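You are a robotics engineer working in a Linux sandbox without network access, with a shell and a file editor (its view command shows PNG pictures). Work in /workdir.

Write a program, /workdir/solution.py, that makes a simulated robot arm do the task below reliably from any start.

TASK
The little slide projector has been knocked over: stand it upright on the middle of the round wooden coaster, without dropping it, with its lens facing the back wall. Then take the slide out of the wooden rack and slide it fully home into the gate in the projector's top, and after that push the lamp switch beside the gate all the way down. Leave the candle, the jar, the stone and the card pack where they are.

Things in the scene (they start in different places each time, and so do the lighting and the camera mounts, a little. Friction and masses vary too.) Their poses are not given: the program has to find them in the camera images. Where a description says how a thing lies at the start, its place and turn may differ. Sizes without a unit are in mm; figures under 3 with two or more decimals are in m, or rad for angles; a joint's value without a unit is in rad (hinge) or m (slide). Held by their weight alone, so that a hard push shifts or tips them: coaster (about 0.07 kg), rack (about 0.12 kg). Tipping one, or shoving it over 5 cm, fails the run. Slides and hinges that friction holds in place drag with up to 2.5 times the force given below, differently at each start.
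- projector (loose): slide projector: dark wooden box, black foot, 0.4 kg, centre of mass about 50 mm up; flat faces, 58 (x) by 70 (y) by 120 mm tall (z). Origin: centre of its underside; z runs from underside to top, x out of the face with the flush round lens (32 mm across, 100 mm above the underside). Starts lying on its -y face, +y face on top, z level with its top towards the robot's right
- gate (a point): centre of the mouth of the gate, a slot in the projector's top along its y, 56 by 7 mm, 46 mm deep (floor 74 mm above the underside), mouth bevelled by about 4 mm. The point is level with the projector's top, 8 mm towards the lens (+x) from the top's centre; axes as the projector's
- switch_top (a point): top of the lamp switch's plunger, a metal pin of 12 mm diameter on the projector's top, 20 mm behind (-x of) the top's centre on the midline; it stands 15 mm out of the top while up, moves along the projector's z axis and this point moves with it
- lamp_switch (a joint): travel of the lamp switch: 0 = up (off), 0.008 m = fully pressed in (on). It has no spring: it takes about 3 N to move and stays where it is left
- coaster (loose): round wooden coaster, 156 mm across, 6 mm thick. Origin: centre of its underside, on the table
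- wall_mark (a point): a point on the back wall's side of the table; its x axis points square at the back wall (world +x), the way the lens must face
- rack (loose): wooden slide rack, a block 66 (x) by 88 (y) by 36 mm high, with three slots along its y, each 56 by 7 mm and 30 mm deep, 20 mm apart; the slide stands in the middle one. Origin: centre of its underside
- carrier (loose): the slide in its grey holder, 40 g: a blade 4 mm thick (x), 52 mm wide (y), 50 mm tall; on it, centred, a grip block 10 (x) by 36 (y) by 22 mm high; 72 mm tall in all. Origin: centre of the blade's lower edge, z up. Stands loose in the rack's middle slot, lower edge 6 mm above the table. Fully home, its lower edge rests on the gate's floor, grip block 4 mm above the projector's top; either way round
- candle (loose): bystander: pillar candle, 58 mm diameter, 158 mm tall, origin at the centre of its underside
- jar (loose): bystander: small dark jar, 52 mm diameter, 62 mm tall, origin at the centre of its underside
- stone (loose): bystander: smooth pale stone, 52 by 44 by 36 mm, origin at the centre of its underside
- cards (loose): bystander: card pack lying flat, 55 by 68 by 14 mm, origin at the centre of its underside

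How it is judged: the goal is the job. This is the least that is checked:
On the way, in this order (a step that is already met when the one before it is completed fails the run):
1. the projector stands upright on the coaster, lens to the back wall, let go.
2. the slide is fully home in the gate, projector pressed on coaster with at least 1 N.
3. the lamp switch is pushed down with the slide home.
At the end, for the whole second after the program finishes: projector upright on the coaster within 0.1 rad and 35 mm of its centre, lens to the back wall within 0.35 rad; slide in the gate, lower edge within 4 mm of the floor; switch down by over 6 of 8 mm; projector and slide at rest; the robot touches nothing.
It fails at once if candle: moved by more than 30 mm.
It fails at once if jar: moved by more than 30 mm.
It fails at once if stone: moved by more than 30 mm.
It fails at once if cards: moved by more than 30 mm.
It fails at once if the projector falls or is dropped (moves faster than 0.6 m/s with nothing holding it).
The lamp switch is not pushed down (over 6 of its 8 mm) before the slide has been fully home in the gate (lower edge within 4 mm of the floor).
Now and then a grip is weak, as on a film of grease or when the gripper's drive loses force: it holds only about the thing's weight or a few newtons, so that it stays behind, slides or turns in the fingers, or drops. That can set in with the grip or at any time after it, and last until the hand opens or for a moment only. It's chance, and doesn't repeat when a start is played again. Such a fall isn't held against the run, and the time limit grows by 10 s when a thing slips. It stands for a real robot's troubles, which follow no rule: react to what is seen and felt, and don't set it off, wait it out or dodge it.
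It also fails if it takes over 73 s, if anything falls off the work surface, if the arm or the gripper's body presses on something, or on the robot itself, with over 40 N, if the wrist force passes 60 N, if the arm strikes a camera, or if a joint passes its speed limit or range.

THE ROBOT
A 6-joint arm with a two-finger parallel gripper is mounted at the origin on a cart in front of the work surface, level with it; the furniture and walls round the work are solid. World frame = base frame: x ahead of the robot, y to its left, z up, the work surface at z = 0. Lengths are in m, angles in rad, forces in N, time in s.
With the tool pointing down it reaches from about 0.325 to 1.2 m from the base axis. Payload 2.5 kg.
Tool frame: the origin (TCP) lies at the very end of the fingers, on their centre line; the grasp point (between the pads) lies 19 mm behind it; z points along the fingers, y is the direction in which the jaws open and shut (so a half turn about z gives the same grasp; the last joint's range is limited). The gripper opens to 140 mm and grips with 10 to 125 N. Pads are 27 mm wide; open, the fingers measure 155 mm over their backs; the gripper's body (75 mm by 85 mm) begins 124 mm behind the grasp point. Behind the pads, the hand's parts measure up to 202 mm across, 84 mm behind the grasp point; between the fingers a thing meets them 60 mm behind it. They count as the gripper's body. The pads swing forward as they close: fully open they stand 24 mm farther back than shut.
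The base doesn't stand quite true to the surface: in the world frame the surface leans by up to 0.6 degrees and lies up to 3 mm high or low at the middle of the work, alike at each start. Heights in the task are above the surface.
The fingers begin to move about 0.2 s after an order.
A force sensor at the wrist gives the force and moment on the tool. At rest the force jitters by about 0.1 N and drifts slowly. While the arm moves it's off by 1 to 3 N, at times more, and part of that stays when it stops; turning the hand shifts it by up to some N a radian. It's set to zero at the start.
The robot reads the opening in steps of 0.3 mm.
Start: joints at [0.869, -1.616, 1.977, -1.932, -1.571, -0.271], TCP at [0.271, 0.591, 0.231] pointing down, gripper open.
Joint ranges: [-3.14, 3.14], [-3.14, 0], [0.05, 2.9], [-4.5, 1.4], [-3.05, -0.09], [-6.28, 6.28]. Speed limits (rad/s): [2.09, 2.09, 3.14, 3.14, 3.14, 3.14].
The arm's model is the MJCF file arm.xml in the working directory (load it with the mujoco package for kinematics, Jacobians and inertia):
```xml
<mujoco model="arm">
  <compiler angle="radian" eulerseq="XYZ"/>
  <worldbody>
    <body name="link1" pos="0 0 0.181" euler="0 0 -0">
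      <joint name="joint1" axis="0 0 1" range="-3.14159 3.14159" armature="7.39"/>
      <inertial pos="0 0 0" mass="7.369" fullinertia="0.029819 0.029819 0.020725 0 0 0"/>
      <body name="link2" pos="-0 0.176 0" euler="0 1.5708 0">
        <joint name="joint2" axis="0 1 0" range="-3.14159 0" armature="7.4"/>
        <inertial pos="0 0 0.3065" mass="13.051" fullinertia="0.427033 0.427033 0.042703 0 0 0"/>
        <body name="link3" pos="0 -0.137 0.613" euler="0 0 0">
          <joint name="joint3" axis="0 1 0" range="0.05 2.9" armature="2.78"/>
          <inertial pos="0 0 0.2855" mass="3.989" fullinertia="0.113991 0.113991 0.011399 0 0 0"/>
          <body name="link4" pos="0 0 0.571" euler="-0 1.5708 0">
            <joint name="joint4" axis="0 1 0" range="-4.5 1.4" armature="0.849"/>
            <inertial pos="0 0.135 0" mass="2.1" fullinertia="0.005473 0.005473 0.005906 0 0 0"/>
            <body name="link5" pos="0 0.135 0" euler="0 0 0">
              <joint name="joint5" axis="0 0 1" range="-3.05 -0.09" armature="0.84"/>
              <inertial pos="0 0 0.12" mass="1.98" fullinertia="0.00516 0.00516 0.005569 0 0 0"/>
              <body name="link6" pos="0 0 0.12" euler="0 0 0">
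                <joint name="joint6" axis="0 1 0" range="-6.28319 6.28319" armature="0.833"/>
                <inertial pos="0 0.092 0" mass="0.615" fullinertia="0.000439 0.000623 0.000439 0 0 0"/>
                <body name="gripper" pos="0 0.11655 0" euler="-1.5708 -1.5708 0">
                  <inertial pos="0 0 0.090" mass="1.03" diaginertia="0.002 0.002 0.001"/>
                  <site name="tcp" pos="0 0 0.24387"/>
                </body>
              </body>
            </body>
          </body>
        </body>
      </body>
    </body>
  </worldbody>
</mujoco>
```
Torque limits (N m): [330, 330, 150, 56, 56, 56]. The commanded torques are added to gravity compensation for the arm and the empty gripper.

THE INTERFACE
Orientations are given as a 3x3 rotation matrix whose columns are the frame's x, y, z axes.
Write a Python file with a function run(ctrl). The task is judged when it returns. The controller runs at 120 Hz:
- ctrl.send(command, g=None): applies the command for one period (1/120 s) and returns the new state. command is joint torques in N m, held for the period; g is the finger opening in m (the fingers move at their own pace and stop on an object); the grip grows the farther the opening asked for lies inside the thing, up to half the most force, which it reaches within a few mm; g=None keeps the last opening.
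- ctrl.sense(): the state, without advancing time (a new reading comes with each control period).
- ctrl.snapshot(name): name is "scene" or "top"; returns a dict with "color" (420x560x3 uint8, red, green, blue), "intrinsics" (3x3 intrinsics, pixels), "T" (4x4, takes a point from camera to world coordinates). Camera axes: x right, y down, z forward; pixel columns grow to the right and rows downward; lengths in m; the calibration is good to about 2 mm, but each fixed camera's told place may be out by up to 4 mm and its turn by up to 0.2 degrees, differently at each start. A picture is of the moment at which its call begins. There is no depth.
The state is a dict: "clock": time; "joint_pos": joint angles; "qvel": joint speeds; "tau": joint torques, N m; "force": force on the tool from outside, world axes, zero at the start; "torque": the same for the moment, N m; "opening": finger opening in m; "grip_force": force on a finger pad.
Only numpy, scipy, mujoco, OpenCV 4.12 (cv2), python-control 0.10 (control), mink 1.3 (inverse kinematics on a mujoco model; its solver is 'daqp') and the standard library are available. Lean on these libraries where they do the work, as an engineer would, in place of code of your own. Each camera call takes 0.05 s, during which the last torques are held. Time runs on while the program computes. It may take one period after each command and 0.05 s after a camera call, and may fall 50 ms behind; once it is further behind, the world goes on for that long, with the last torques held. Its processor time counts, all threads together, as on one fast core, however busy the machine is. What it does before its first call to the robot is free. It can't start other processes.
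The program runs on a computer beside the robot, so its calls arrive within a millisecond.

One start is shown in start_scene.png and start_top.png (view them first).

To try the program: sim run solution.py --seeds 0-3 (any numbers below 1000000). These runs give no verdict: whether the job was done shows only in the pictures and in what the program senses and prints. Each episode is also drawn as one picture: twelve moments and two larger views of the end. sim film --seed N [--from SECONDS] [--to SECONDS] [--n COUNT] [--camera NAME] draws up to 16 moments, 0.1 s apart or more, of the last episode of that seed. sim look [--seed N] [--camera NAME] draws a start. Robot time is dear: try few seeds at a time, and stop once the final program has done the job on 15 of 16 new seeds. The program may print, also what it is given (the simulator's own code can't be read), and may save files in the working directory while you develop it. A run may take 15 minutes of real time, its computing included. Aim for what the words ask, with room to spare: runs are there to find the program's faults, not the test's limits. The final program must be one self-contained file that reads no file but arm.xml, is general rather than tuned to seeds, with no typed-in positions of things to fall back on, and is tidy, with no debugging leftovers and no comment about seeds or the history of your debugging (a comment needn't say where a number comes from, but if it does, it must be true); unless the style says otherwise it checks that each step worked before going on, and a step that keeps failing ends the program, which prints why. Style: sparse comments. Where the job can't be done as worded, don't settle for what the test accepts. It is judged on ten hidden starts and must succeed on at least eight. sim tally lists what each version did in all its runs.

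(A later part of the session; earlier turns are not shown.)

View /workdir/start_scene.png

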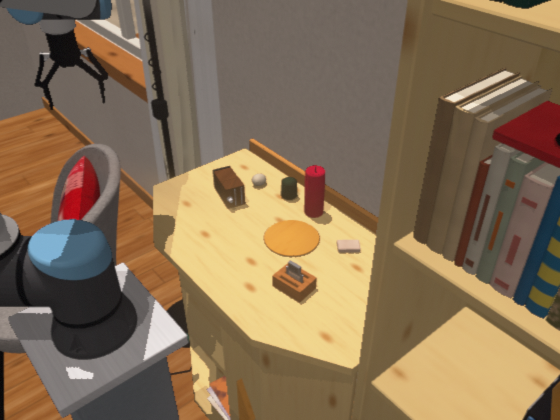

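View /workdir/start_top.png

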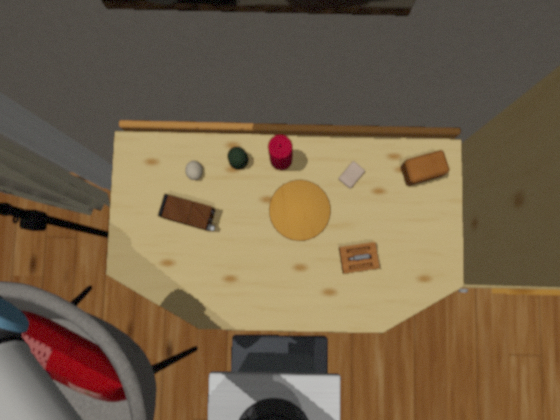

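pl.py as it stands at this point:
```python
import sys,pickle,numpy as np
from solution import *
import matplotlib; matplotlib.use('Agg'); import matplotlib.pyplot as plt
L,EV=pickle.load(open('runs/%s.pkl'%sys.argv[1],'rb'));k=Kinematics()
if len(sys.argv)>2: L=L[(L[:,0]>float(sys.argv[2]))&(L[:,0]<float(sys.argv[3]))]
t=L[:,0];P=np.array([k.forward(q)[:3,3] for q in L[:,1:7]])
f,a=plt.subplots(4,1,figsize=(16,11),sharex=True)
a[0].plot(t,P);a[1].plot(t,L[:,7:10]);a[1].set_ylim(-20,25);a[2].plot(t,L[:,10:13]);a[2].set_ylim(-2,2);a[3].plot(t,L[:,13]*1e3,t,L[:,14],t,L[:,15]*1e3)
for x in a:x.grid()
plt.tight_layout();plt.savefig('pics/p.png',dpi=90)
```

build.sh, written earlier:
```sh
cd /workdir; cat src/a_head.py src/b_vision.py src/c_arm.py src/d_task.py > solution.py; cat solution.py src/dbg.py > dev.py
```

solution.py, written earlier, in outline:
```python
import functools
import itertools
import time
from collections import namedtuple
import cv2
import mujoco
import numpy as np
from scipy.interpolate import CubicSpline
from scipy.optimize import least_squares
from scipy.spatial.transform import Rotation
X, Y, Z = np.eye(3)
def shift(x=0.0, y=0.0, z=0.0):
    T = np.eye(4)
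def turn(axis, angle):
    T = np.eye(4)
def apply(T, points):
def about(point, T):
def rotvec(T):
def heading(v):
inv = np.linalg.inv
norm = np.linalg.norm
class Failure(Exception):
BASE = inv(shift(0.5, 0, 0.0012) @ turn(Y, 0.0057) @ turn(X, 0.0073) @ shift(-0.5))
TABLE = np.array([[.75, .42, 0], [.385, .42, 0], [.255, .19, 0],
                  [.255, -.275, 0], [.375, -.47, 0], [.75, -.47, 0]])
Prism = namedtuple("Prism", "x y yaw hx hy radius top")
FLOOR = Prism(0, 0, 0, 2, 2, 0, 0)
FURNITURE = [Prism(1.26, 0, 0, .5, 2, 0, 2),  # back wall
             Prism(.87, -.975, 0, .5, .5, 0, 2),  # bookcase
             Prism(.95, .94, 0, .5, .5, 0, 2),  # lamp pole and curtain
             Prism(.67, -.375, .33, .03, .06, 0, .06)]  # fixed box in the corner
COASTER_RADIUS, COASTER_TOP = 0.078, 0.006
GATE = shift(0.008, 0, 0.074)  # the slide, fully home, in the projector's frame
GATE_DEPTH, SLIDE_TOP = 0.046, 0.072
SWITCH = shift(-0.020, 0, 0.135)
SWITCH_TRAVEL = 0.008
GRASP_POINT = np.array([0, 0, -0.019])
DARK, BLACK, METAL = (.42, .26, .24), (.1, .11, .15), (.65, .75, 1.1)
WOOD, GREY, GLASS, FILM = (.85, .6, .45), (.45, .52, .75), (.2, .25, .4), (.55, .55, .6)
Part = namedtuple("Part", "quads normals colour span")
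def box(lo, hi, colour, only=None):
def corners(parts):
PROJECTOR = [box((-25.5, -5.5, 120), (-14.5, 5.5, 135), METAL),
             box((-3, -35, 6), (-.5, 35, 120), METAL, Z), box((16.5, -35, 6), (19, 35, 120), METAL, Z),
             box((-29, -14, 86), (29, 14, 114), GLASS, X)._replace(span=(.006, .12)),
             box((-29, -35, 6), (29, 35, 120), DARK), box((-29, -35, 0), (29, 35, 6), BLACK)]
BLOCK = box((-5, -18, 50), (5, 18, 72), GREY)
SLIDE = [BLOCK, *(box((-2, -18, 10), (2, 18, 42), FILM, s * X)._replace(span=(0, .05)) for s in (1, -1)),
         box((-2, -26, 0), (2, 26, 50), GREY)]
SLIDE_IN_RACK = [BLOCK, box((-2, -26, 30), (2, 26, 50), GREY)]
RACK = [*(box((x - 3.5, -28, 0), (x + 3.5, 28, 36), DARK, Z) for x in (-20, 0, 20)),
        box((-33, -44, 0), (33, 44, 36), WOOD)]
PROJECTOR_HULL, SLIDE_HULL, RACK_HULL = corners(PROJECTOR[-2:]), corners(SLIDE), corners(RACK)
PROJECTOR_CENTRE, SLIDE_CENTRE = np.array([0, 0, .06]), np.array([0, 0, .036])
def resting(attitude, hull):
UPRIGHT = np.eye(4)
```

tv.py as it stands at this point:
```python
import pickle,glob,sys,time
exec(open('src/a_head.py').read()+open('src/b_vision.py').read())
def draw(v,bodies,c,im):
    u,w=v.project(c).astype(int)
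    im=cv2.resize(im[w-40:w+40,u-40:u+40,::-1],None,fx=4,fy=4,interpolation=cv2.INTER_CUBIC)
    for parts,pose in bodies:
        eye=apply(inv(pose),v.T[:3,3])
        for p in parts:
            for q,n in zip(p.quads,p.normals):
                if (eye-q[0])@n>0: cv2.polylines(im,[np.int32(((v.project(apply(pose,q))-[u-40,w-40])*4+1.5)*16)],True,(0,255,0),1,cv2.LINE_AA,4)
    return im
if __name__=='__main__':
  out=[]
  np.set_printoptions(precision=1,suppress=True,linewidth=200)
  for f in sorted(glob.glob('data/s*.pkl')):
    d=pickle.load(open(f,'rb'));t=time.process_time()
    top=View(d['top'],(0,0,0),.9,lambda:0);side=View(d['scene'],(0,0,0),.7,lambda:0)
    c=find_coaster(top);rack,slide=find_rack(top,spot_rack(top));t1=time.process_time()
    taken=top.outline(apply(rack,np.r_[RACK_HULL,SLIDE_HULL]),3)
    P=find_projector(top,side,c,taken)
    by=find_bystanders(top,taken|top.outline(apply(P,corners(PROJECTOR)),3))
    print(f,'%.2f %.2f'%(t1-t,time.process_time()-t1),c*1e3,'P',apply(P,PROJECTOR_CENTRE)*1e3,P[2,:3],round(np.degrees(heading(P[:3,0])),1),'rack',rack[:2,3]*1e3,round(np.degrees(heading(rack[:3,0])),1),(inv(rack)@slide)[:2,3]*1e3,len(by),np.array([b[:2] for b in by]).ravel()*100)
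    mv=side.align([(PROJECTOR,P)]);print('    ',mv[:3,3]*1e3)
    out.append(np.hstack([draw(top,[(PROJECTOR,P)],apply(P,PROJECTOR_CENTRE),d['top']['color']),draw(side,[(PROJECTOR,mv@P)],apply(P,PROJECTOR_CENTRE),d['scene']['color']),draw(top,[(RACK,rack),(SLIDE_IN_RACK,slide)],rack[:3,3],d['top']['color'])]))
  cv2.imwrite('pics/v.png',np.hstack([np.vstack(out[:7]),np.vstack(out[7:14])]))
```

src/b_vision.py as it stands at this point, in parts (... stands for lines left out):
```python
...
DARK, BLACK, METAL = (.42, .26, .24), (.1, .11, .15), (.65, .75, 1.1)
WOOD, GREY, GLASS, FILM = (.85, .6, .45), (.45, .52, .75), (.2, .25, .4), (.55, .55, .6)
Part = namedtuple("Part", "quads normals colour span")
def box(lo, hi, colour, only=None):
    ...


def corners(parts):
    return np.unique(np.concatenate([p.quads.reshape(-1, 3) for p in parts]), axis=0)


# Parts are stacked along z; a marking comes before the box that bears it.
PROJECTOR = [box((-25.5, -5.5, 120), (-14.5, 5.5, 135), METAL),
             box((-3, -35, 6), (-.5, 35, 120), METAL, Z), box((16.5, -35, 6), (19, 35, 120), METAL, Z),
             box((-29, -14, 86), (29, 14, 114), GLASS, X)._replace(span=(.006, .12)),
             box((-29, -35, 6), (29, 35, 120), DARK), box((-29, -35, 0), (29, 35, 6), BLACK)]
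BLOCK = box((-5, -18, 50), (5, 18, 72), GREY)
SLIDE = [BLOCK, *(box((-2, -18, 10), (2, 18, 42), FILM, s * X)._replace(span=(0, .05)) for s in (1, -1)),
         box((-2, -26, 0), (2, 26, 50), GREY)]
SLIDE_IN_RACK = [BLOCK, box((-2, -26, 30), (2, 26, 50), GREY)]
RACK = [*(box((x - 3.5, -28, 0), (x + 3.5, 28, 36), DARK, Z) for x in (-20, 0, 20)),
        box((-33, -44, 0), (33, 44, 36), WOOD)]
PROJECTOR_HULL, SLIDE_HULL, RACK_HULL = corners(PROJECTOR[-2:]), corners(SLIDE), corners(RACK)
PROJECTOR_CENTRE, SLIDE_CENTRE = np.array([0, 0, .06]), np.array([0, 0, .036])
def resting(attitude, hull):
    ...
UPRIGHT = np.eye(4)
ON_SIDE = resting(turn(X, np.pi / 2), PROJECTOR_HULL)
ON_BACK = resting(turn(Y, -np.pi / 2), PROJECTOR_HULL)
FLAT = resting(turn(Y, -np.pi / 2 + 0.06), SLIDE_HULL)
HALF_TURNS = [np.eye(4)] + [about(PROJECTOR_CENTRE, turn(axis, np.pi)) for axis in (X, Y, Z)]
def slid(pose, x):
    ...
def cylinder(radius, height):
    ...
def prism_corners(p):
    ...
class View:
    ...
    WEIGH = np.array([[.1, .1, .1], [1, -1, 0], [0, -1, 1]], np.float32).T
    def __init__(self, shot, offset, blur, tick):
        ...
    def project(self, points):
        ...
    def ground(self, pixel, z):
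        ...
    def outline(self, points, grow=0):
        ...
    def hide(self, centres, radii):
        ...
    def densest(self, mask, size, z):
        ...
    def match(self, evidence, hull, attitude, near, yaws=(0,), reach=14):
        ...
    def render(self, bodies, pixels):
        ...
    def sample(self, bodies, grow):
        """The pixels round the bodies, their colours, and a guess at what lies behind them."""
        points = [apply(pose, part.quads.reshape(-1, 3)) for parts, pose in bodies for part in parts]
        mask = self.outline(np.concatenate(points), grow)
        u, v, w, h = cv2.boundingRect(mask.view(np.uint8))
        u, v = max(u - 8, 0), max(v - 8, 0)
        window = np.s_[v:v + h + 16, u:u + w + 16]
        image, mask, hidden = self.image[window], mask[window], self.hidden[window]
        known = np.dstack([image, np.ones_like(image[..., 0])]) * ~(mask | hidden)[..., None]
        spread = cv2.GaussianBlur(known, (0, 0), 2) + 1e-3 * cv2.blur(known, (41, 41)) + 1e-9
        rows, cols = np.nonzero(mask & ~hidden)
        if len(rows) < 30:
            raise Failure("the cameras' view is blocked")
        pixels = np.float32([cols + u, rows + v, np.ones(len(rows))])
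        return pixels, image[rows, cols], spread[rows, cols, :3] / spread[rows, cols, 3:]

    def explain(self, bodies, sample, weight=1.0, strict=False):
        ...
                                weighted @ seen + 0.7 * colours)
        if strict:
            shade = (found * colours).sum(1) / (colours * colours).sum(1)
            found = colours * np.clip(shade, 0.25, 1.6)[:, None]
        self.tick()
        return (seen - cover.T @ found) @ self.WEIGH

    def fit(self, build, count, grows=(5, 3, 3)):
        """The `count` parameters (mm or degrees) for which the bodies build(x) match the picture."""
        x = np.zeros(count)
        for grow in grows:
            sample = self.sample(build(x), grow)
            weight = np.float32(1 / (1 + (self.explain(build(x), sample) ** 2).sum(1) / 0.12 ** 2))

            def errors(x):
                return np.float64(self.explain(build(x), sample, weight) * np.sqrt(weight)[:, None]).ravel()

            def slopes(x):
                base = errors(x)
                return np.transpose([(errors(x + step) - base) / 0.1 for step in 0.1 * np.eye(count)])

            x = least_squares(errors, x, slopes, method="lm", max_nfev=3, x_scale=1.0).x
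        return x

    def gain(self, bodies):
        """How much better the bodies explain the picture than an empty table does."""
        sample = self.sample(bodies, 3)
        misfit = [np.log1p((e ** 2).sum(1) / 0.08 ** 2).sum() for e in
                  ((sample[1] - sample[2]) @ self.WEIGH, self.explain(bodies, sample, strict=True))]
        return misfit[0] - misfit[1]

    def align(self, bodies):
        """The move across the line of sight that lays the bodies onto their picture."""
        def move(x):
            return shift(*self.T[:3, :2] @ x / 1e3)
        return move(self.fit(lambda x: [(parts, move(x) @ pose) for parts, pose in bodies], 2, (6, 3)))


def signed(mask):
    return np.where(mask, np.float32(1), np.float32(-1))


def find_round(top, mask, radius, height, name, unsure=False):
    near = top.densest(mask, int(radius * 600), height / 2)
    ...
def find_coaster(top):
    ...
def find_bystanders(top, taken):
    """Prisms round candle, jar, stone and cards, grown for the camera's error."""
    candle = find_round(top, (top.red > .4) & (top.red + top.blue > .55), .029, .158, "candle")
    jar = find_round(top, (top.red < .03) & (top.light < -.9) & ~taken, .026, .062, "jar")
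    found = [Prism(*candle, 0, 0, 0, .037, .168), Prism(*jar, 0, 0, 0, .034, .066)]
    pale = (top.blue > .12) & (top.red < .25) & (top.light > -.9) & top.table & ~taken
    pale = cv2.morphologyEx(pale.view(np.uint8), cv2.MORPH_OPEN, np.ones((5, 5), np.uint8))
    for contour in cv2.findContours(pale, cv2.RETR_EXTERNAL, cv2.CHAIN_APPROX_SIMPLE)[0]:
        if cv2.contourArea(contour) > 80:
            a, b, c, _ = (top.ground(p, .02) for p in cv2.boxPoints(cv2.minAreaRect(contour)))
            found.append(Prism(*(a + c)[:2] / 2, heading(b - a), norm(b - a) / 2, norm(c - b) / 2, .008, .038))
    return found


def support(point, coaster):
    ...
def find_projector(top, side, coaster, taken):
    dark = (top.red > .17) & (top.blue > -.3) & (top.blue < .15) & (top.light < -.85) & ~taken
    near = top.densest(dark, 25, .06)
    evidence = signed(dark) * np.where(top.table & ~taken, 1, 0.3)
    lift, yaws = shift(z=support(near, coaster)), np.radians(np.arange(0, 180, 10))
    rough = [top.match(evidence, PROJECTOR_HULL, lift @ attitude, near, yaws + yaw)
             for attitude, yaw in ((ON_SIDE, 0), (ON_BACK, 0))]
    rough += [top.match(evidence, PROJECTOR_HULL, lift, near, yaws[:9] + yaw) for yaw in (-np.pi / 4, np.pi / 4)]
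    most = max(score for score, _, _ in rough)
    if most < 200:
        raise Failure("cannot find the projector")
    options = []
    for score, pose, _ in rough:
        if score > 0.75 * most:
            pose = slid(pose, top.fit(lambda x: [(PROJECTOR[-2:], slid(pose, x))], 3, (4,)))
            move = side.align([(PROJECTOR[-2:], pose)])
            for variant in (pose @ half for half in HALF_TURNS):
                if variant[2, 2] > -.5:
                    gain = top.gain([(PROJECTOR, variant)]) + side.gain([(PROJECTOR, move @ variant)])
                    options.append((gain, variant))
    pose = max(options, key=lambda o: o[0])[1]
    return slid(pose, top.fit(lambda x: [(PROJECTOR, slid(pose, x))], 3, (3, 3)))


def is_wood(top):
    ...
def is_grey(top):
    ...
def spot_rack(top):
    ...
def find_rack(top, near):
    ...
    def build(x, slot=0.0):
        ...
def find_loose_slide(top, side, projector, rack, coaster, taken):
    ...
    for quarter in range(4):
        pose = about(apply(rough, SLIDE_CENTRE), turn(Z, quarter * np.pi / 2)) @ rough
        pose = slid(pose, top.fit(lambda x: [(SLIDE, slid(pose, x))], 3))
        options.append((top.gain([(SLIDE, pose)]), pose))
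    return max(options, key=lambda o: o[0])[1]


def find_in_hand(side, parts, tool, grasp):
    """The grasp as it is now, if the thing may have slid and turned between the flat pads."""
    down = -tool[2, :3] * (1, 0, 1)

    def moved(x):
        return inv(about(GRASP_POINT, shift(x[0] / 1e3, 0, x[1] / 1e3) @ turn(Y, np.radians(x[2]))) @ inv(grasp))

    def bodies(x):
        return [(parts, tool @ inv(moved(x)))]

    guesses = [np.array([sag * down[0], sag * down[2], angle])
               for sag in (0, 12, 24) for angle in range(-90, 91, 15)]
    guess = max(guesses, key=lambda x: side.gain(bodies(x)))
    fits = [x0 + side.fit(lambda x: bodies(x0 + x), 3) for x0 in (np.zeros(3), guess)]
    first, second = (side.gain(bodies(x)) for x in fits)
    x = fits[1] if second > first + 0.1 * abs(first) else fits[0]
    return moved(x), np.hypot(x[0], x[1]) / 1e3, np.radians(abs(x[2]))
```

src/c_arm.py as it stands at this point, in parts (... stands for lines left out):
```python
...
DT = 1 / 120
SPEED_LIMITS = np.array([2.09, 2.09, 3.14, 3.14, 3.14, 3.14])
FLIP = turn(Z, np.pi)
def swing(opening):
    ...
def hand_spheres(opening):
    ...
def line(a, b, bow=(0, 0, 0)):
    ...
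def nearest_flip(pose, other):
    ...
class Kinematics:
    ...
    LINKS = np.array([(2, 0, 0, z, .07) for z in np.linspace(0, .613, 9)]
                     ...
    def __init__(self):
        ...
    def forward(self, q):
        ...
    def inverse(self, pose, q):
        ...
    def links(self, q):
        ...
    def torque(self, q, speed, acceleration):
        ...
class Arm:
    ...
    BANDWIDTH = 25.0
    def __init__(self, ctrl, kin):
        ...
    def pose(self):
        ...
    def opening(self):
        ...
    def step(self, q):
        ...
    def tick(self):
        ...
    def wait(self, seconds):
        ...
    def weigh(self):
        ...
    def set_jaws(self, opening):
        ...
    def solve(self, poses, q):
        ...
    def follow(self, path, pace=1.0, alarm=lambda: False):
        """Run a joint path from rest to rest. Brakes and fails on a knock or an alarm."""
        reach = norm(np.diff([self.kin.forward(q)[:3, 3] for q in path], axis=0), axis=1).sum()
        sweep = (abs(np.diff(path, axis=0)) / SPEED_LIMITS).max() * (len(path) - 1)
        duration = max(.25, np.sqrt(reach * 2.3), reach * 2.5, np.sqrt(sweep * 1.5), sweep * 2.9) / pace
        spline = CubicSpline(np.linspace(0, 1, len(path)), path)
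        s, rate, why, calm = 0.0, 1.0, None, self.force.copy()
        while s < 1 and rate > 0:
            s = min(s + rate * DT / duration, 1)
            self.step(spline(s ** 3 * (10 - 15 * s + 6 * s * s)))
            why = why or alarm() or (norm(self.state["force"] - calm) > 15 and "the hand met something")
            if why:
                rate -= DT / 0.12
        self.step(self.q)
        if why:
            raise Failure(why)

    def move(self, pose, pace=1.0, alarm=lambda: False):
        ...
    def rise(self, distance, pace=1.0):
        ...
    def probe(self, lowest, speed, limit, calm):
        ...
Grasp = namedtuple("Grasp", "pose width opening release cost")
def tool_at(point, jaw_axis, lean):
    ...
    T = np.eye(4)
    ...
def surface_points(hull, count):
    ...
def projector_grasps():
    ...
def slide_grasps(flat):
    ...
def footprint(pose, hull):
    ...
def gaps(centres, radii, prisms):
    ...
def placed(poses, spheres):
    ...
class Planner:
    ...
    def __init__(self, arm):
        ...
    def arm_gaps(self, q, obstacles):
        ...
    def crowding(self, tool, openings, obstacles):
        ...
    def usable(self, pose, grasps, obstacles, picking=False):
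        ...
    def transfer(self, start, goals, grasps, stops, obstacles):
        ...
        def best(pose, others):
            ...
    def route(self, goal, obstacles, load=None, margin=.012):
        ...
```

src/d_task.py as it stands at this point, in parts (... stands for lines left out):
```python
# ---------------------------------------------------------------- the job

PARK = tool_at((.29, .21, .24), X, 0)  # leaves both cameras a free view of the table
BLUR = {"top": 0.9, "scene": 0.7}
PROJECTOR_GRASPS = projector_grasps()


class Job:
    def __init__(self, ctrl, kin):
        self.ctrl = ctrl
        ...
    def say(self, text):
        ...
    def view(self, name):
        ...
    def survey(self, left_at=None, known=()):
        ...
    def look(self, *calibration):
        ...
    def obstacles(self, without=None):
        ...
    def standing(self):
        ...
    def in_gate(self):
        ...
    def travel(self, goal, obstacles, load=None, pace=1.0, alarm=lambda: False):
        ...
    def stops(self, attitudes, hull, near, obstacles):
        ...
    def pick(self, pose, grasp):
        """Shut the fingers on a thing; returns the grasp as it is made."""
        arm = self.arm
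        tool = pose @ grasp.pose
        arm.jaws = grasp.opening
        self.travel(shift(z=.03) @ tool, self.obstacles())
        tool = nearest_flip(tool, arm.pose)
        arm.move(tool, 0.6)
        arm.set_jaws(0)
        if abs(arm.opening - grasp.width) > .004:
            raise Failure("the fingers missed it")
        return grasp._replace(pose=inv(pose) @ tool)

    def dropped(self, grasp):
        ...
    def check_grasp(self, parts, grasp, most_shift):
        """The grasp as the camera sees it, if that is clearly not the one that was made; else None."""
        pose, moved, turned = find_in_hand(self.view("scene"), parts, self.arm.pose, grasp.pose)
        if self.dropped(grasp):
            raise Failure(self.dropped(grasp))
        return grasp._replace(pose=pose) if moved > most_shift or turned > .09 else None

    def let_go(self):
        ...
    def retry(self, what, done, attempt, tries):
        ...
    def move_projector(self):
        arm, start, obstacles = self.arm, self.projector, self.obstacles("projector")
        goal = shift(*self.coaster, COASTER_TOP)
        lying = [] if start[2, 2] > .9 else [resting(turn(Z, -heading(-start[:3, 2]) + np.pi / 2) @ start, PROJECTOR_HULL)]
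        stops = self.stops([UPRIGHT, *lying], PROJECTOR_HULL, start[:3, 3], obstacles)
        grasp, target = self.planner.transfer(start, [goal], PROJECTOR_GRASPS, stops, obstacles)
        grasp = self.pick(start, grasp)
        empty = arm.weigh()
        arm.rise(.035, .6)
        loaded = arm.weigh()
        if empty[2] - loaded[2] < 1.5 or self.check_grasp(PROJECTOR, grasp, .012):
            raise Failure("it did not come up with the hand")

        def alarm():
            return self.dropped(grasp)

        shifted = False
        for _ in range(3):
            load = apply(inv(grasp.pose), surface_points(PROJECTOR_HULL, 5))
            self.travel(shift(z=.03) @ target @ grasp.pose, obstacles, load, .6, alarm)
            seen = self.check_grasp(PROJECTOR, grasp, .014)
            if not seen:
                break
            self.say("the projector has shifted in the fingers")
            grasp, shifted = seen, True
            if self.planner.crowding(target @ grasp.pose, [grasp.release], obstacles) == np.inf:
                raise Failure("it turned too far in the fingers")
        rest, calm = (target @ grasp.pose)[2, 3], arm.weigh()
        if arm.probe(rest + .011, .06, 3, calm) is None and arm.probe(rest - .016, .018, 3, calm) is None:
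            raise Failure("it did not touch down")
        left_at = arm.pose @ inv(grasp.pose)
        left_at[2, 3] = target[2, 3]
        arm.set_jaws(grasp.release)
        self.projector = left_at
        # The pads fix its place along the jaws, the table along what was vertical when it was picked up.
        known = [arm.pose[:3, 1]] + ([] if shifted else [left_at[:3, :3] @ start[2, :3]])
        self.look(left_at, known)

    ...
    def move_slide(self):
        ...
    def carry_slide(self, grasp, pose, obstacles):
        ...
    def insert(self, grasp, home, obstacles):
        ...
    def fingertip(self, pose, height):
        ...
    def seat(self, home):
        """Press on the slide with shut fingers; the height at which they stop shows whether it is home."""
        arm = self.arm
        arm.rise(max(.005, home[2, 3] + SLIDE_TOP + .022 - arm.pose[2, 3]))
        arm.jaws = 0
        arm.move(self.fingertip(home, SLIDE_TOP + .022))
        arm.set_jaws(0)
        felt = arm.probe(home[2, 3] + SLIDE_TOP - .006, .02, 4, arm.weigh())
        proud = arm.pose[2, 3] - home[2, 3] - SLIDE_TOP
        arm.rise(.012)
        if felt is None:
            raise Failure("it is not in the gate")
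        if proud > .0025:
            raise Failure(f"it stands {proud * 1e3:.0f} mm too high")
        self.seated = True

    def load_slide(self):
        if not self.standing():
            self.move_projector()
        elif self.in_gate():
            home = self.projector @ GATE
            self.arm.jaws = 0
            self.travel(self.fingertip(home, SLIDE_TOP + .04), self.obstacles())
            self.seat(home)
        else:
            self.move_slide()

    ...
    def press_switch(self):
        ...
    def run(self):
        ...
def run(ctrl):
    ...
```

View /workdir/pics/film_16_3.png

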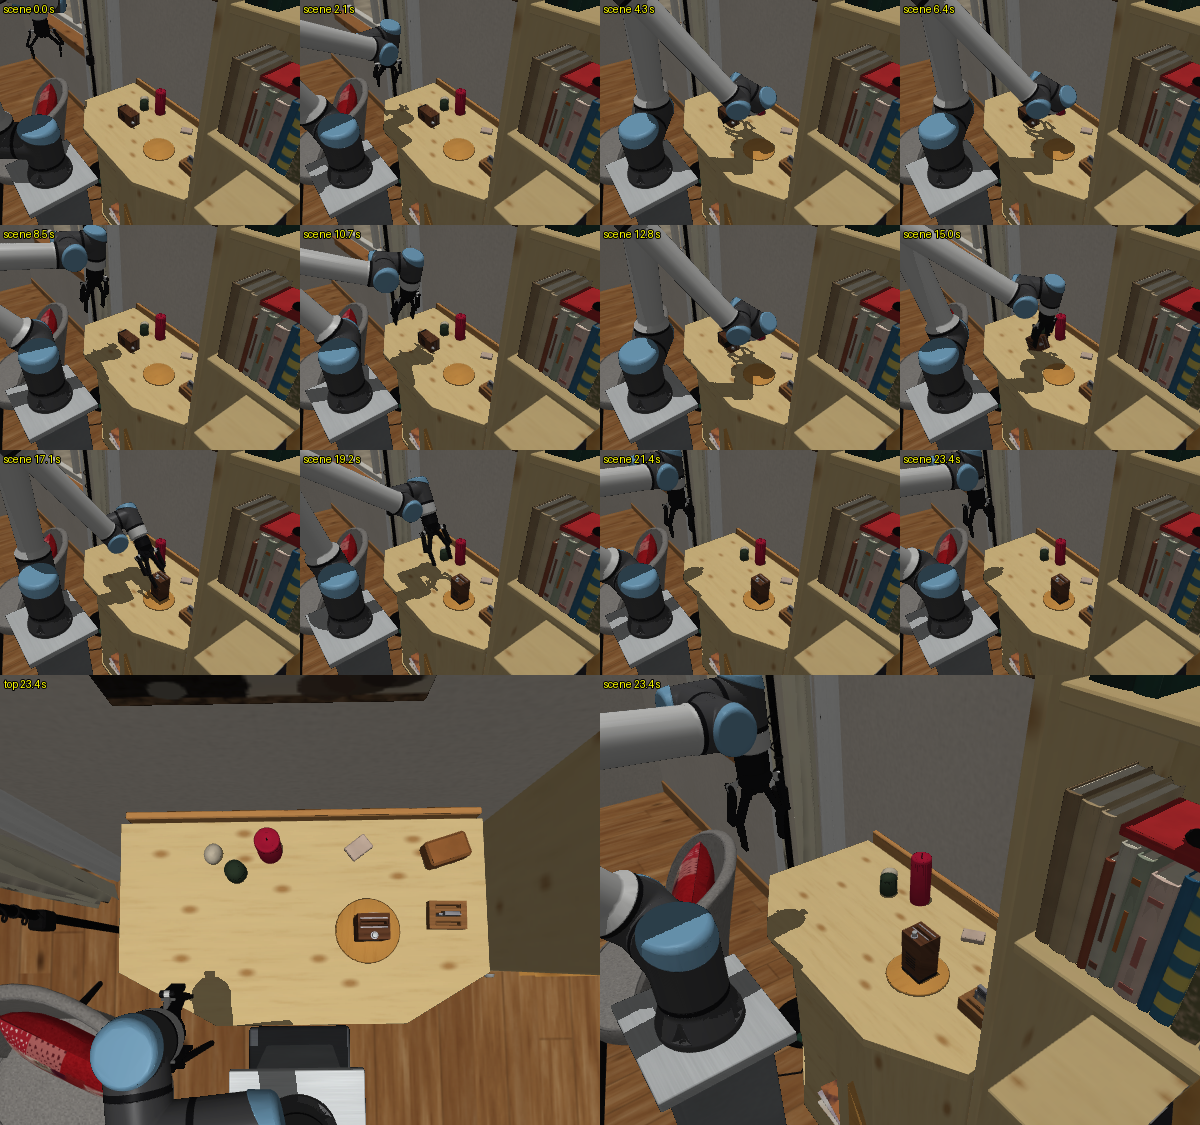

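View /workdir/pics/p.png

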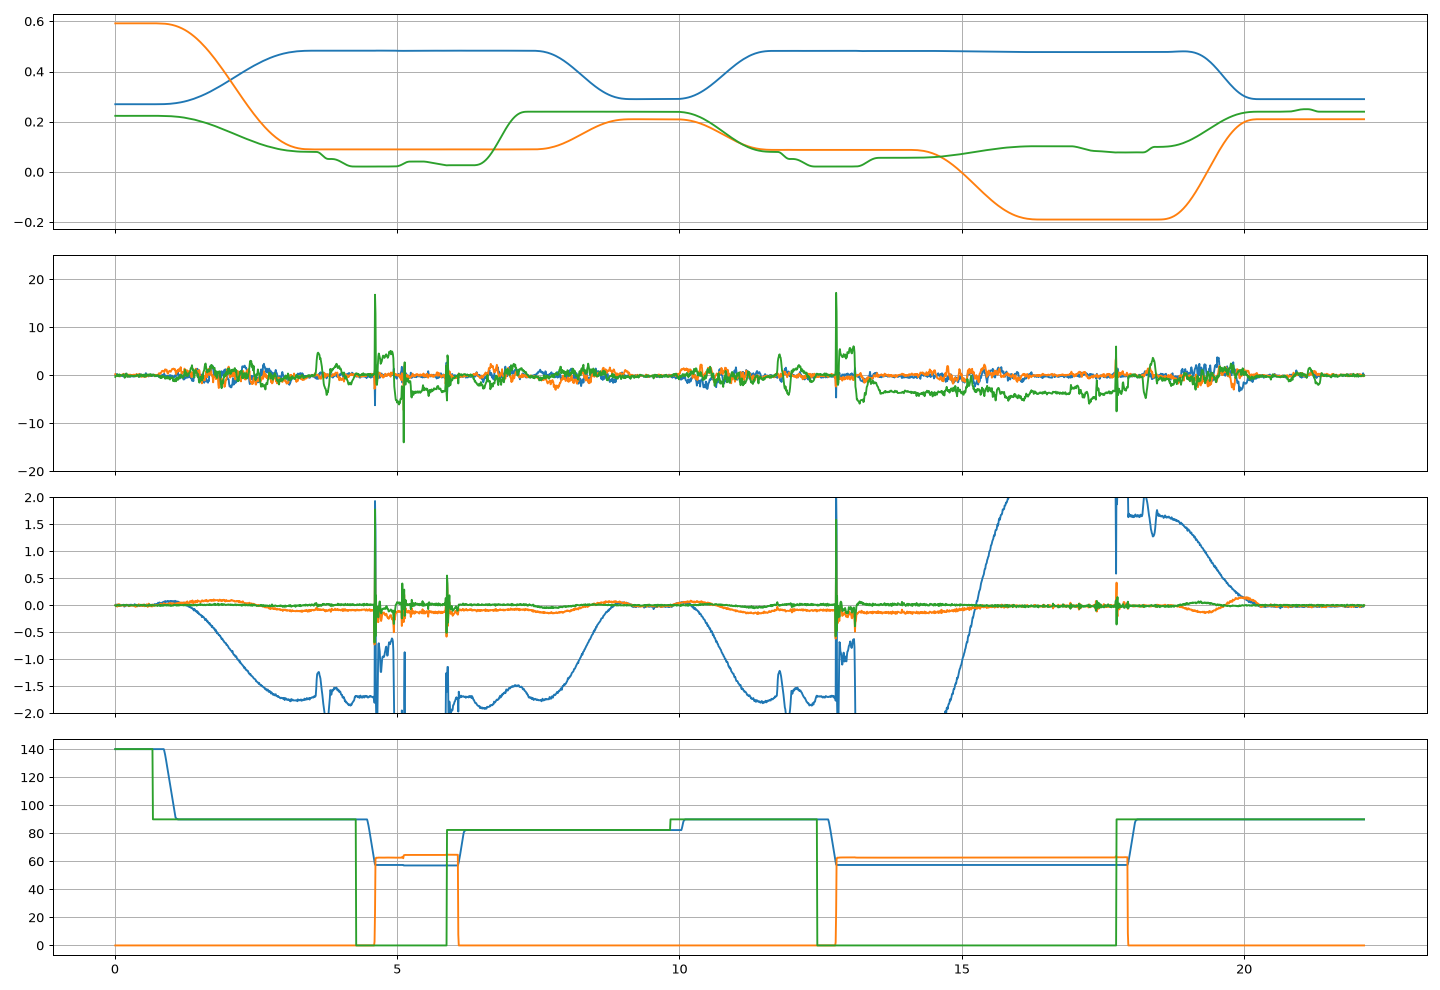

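```bash
cd /workdir; cat > ev.py <<'E'
import sys,pickle
from solution import *
L,EV=pickle.load(open('runs/%s.pkl'%sys.argv[1],'rb'));k=Kinematics()
ims=[]
for a in sys.argv[2:]:
    i,*c=a.split(',');l,n,shot,off=EV[int(i)];v=View(shot,off,.8,lambda:0)
    P=np.array([float(x) for x in c]) if c else k.forward(l[1:7])[:3,3]
    u,w=v.project(P).astype(int);ims.append(cv2.resize(shot['color'][w-45:w+45,u-45:u+45,::-1],None,fx=5,fy=5,interpolation=cv2.INTER_CUBIC))
print([(i,round(e[0][0],1),e[1]) for i,e in enumerate(EV)])
while len(ims)%4: ims.append(0*ims[0])
cv2.imwrite('pics/e.png',np.vstack([np.hstack(ims[i:i+4]) for i in range(0,len(ims),4)]))
E
python ev.py 0913 4 5 6,.48,-.176,.1 7,.48,-.176,.08
```

View /workdir/pics/e.png

```text
[(0, np.float64(0.1), 'top'), (1, np.float64(0.3), 'scene'), (2, np.float64(9.3), 'top'), (3, np.float64(9.5), 'scene'), (4, np.float64(13.9), 'scene'), (5, np.float64(16.5), 'scene'), (6, np.float64(20.4), 'top'), (7, np.float64(20.6), 'scene'), (8, np.float64(21.5), 'top'), (9, np.float64(21.6), 'scene')]
```

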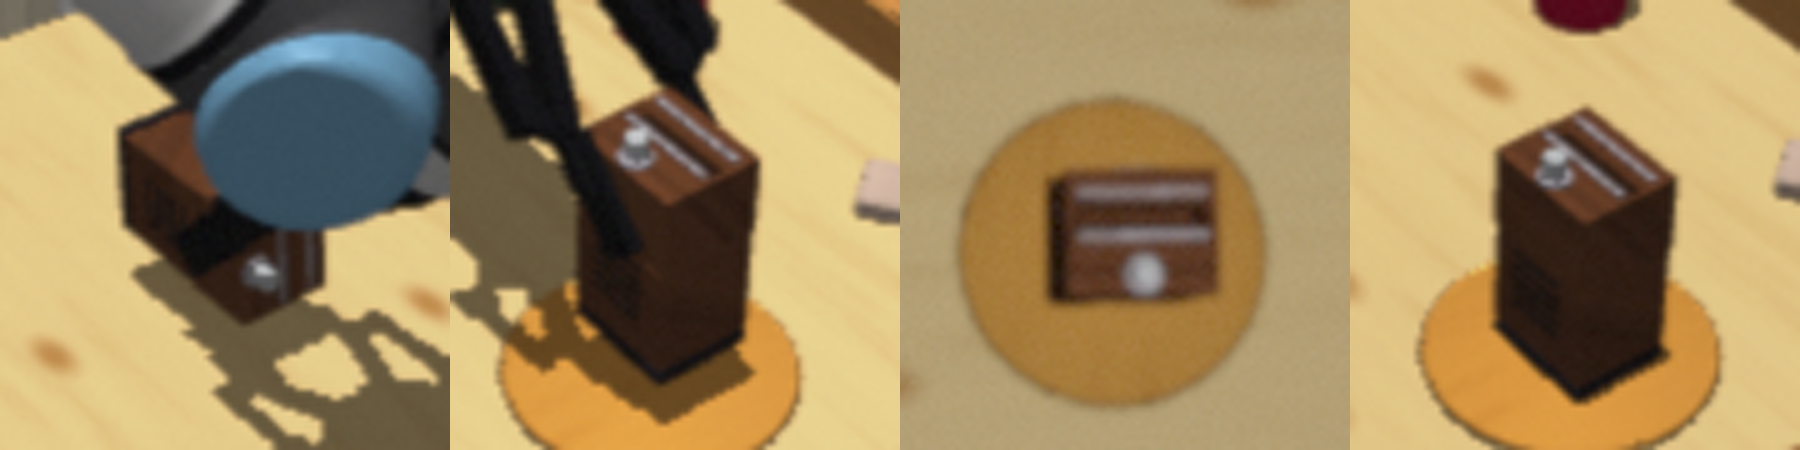

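```bash
cd /workdir; cat > f1.py <<'E'
import pickle
from solution import *
L,EV=pickle.load(open('runs/0913.pkl','rb'))
P=shift(.4774,-.176,.006)
for i in (6,8):
  for blur in (.7,.9,1.1):
    v=View(EV[i][2],(0,0,0),blur,lambda:0)
    def b(x):
        return [([box((-25.5+x[3],-5.5,120),(-14.5+x[3],5.5,135),METAL),box((-28+x[3],-8,6),(-12+x[3],8,120),METAL,Z),box((-4+x[4],-31-x[6],6),(x[4],31+x[6],120),METAL,Z),box((16+x[5],-31-x[6],6),(20+x[5],31+x[6],120),METAL,Z)]+PROJECTOR[3:],slid(P,x))]
    x=v.fit(b,7,(5,3,3,3));print(blur,x.round(1),v.gain(b(x)),(v.explain(b(x),v.sample(b(x),3))**2).sum())
E
python f1.py
```

```text
0.7 [ 0.3 -3.1  0.3  0.2  0.8  0.5 -0.6] 1843.109 4.7390614
0.9 [ 0.3 -3.   0.3  0.2  0.8  0.5 -0.6] 1941.1608 3.6159499
1.1 [ 0.3 -3.   0.3  0.2  0.9  0.5 -0.6] 1995.3894 2.9710326
0.7 [ 0.2 -3.1  0.3  0.4  0.9  0.7 -0.6] 1830.9539 4.681558
0.9 [ 0.1 -3.   0.3  0.4  1.   0.7 -0.6] 1931.9485 3.58295
1.1 [ 0.1 -3.   0.3  0.4  1.1  0.8 -0.6] 1988.1615 2.9501038
```

```bash
cd /workdir; python - <<'E'
s=open('src/b_vision.py').read()
a=s.index("PROJECTOR = [");b=s.index("             box((-29, -14")
s=s[:a]+"""PROJECTOR = [box((-25.5, -5.5, 120), (-14.5, 5.5, 135), METAL), box((-28, -8, 6), (-12, 8, 120), GREY, Z),
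             *(box((x - 2, -30.5, 6), (x + 2, 30.5, 120), METAL, Z) for x in (-1.7, 17.7)),
"""+s[b:]
s=s.replace("""    near = top.densest(dark, 25, .06)
""","""    dark |= cv2.morphologyEx(dark.view(np.uint8), cv2.MORPH_CLOSE, np.ones((13, 13), np.uint8)) > 0
    near = top.densest(dark, 25, .06)
""")
s=s.replace("(top.red < .03) & (top.light < -.9) & ~taken","(top.red < .1) & (top.light < -.8) & ~taken")
a=s.index("    def fit(self");b=s.index("    def gain(self")
s=s[:a]+s[b:]
s=s.replace("move(self.fit(lambda","move(fit([self], lambda").replace("top.fit(lambda","fit([top], lambda")
s=s.replace("def signed(mask):",'''def fit(views, build, count, grows=(5, 3, 3)):
    """The `count` parameters (mm or degrees) for which the bodies build(x) match the pictures."""
    x = np.zeros(count)
    for grow in grows:
        terms = []
        for view in views:
            sample = view.sample(build(x), grow)
            terms.append((view, sample, 1 / (1 + (view.explain(build(x), sample) ** 2).sum(1) / 0.12 ** 2)))

        def errors(x):
            found = [(v.explain(build(x), s, w) * np.sqrt(w)[:, None]).ravel() for v, s, w in terms]
            return np.concatenate(found + [0.002 * x])

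        def slopes(x):
            base = errors(x)
            return np.transpose([(errors(x + step) - base) / 0.1 for step in 0.1 * np.eye(count)])

        x = least_squares(errors, x, slopes, method="lm", max_nfev=3, x_scale=1.0).x
    return x


def signed(mask):''')
s=s.replace("""        if len(rows) < 30:
            raise Failure("the cameras' view is blocked")
""","")
s=s.replace("def find_in_hand(side,","def find_in_hand(views,")
s=s.replace("""    guess = max(guesses, key=lambda x: side.gain(bodies(x)))
    fits = [x0 + side.fit(lambda x: bodies(x0 + x), 3) for x0 in (np.zeros(3), guess)]
    first, second = (side.gain(bodies(x)) for x in fits)
    x = fits[1] if second > first + 0.1 * abs(first) else fits[0]
""","""    fits = [x0 + fit(views, lambda x: bodies(x0 + x), 3) for x0 in (np.zeros(3), max(guesses, key=gain))]
    first, second = map(gain, fits)
    x = fits[1] if second > first + 0.1 * abs(first) else fits[0]
""").replace("""    guesses = [np""","""    def gain(x):
        return sum(view.gain(bodies(x)) for view in views)

    guesses = [np""")
open('src/b_vision.py','w').write(s)
s=open('src/c_arm.py').read()
s=s.replace('norm(self.state["force"] - calm) > 15','norm(self.force - calm) > 14')
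open('src/c_arm.py','w').write(s)
s=open('src/d_task.py').read()
s=s.replace('{"top": 0.9, "scene": 0.7}','{"top": 1.15, "scene": 0.8}')
s=s.replace('''        arm.move(tool, 0.6)
        arm.set_jaws(0)''','''        arm.move(tool, 0.6)
        arm.jaws = 0
        self.empty = arm.weigh()  # before the fingers begin to move
        arm.set_jaws(0)''')
s=s.replace('''        empty = arm.weigh()
        arm.rise(.035, .6)
        loaded = arm.weigh()
        if empty[2] - loaded[2] < 1.5 or self.check_grasp(PROJECTOR, grasp, .012):''','''        arm.rise(.035, .6)
        if self.empty[2] - arm.weigh()[2] < 1.5 or self.check_grasp(PROJECTOR, grasp, .012):''')
s=s.replace("""        pose, moved, turned = find_in_hand(self.view("scene"), parts, self.arm.pose, grasp.pose)
""","""        views = [self.view(name) for name in (["scene"] if parts is SLIDE else BLUR)]
        pose, moved, turned = find_in_hand(views, parts, self.arm.pose, grasp.pose)
""")
s=s.replace("""        arm.jaws = 0
        self.empty = arm.weigh()  # before the fingers begin to move
""","""        self.empty = arm.weigh()
""")
open('src/d_task.py','w').write(s)
E
sh build.sh; OMP_NUM_THREADS=1 python offl.py;  sim run dev.py --seeds 3
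```

```text
data/s000.pkl 0.5 0.6 4.2 lean 45 [ -0.  -13.4  66.6] direct [0.4 0. ] [array([537.4,  81.1,  79.6])] slide lean 0 0.0
data/s001.pkl 0.6 0.6 4.2 lean 62 [  0.  -16.8  71.1] direct [0. 0.] [array([488.5,  30. ,  81.2])] slide lean 0 0.0
data/s002.pkl 0.5 0.6 6.2 lean 20 [ 0.  -6.3 62.7] direct [1.3 0.1] [array([474.5, 134. , 159.9]), array([432.6,  44.1, 240. ]), array([630.6, -45.7, 169.3])] slide lean 0 0.0
data/s003.pkl 0.5 0.6 4.7 lean 45 [  0.  -13.4  66.6] direct [0. 0.] [array([480.1, -49.8,  79.6])] slide lean 0 0.0
data/s004.pkl 0.5 0.6 4.1 lean 62 [  0.  -16.8  71.1] (array([ 592.6, -165.9,    6. ]), array([ 0.,  0., 60.])) [2.1 1.7] [array([585.1, 163.1, 146.6]), array([656.5, -12.9, 240. ]), array([ 607.1, -174.3,  166.2])] slide lean 0 0.0
data/s005.pkl 0.5 0.5 3.9 lean 54 [ -0.  -11.6  46.6] direct [0.4 0. ] [array([412.7,  31. ,  70.9])] slide lean 0 0.0
data/s006.pkl 0.5 0.5 4.9 lean 45 [  0.  -13.4  66.6] direct [0. 0.] [array([493.4,  50.9,  80.8])] slide lean 0 0.0
data/s007.pkl 0.5 0.5 5.0 lean 28 [ 0.  -8.9 63.2] direct [0. 0.] [array([512.1,   3.7,  81.2])] slide lean 0 0.0
data/s008.pkl 0.6 0.6 4.3 lean 45 [  0.  -13.4  66.6] direct [0. 0.] [array([462.5, 122.7,  80.8])] slide lean 0 0.0
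data/s009.pkl 0.6 0.6 3.9 lean 70 [  0.  -17.9  48.5] direct [0.6 0. ] [array([558.5,  21.2,  68.3])] slide lean 0 0.0
data/s010.pkl 0.6 0.6 4.1 lean 54 [ -0.  -15.4  68.8] direct [0.1 0. ] [array([497.6,  29.4,  79.7])] slide lean 0 0.0
data/s011.pkl 0.6 0.6 4.3 lean 45 [  0.  -13.4  66.6] direct [0. 0.] [array([455.5,  76.4,  79.6])] slide lean 0 0.0
data/s012.pkl 0.5 0.5 5.3 lean 28 [ 0.  -8.9 63.2] direct [0. 0.] [array([516.9,  43.8,  81.2])] slide lean 0 0.0
data/s013.pkl 0.5 0.6 4.8 lean 45 [ -0.  -13.4  66.6] direct [0. 0.] [array([431.1, -41.7,  80.8])] slide lean 0 0.0
seed 3: ran (31.55 s)
  peaks (forces smoothed over 0.04 s; joint_speed as a share of its limit): {'wrist_N': 11.67, 'joint_speed': 0.65}
  printed:
       0.6 survey P [479.8 156.3  35. ] r[90.  2.  2.] S [ 508.4 -364.4    6. ] r[ 0.   0.  -1.3] C [ 477.4 -176. ] off [0. 0. 0.] [ 1.1 -1.3 -0.5]
       0.6 transfer lean 45 tcp [  0.  -13.4  66.6] w 0.058 -> [ 477.4 -176.     6. ] r[0. 0. 0.]
       6.1 find_in_hand 0.2mm 0.7deg [ 0.  -0.2  1.2] r[ 0.7  0.  -0. ]
       9.1 find_in_hand 5.0mm 1.3deg [-0.  -0.3 -4.5] r[ 1.3 -0.  -0. ]
       9.7 probe None left 0.0
       10.1 probe [-0.6  2.9 10. ] left 20.9
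       13.2 survey P [ 477.5 -176.     6. ] r[ 0.  0. -0.] S [ 507.5 -361.3    6. ] r[ 0.   0.  -1.3] C [ 476.6 -172.9] off [-0.9  3.1  0. ] [-0.3  0.3  0.1]
     13.2 s: the projector stands on the coaster
       13.2 transfer lean 0 tcp [ 0.  0. 54.] w 0.010 -> [ 485.5 -176.    80. ] r[ 0.  0. -0.]
       19.8 find_in_hand 1.3mm 0.6deg [-0.  -0.5  0.2] r[ 0.6 -0.  -0. ]
       21.1 probe None left 0.0
       21.9 probe None left 0.0
       22.2 probe [-1.2  0.8  9.9] left 3.3
       24.8 probe [-1.6  1.  15.7] left 5.8
     25.1 s: the slide is home
       27.4 probe [-2.3  2.1 16.9] left 3.7
     29.9 s: giving up: cannot find the projector
    tag 0913 late []
seed 3 drawn, picture: /workdir/pics/film_17_3.png
1 run
```

View /workdir/pics/film_17_3.png

```bash
cd /workdir; python pl.py 0913 14 30; python ev.py 0913 8 9,.48,-.176,.1 10,.48,-.176,.1 2
```

View /workdir/pics/p.png

View /workdir/pics/e.png

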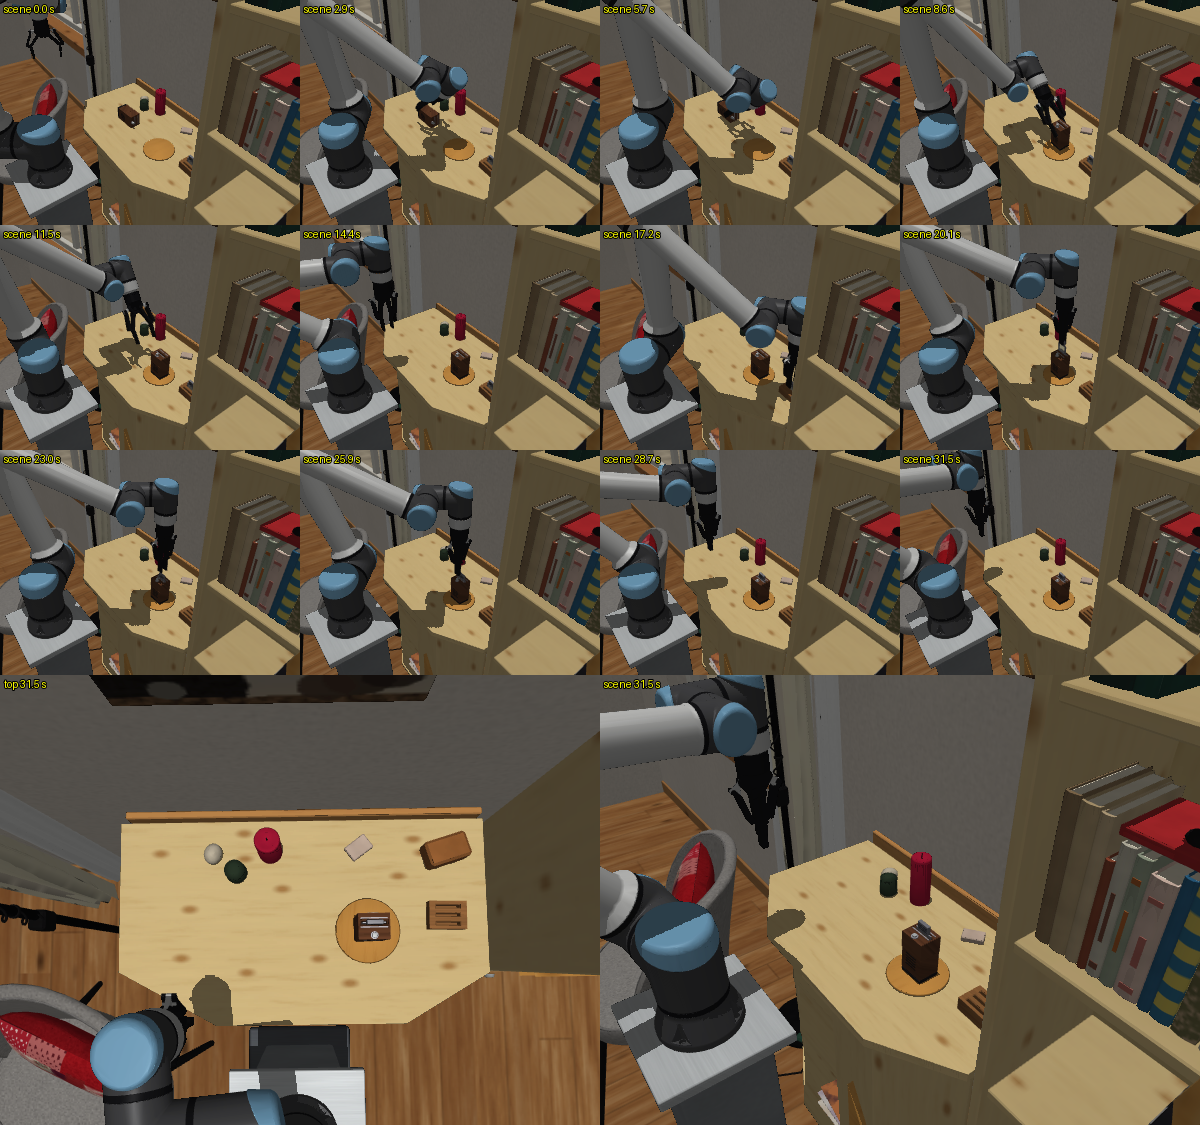

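```text
[(0, np.float64(0.1), 'top'), (1, np.float64(0.3), 'scene'), (2, np.float64(5.6), 'top'), (3, np.float64(5.8), 'scene'), (4, np.float64(8.6), 'top'), (5, np.float64(8.8), 'scene'), (6, np.float64(12.8), 'top'), (7, np.float64(12.9), 'scene'), (8, np.float64(19.7), 'scene'), (9, np.float64(29.6), 'top'), (10, np.float64(29.8), 'scene')]
```

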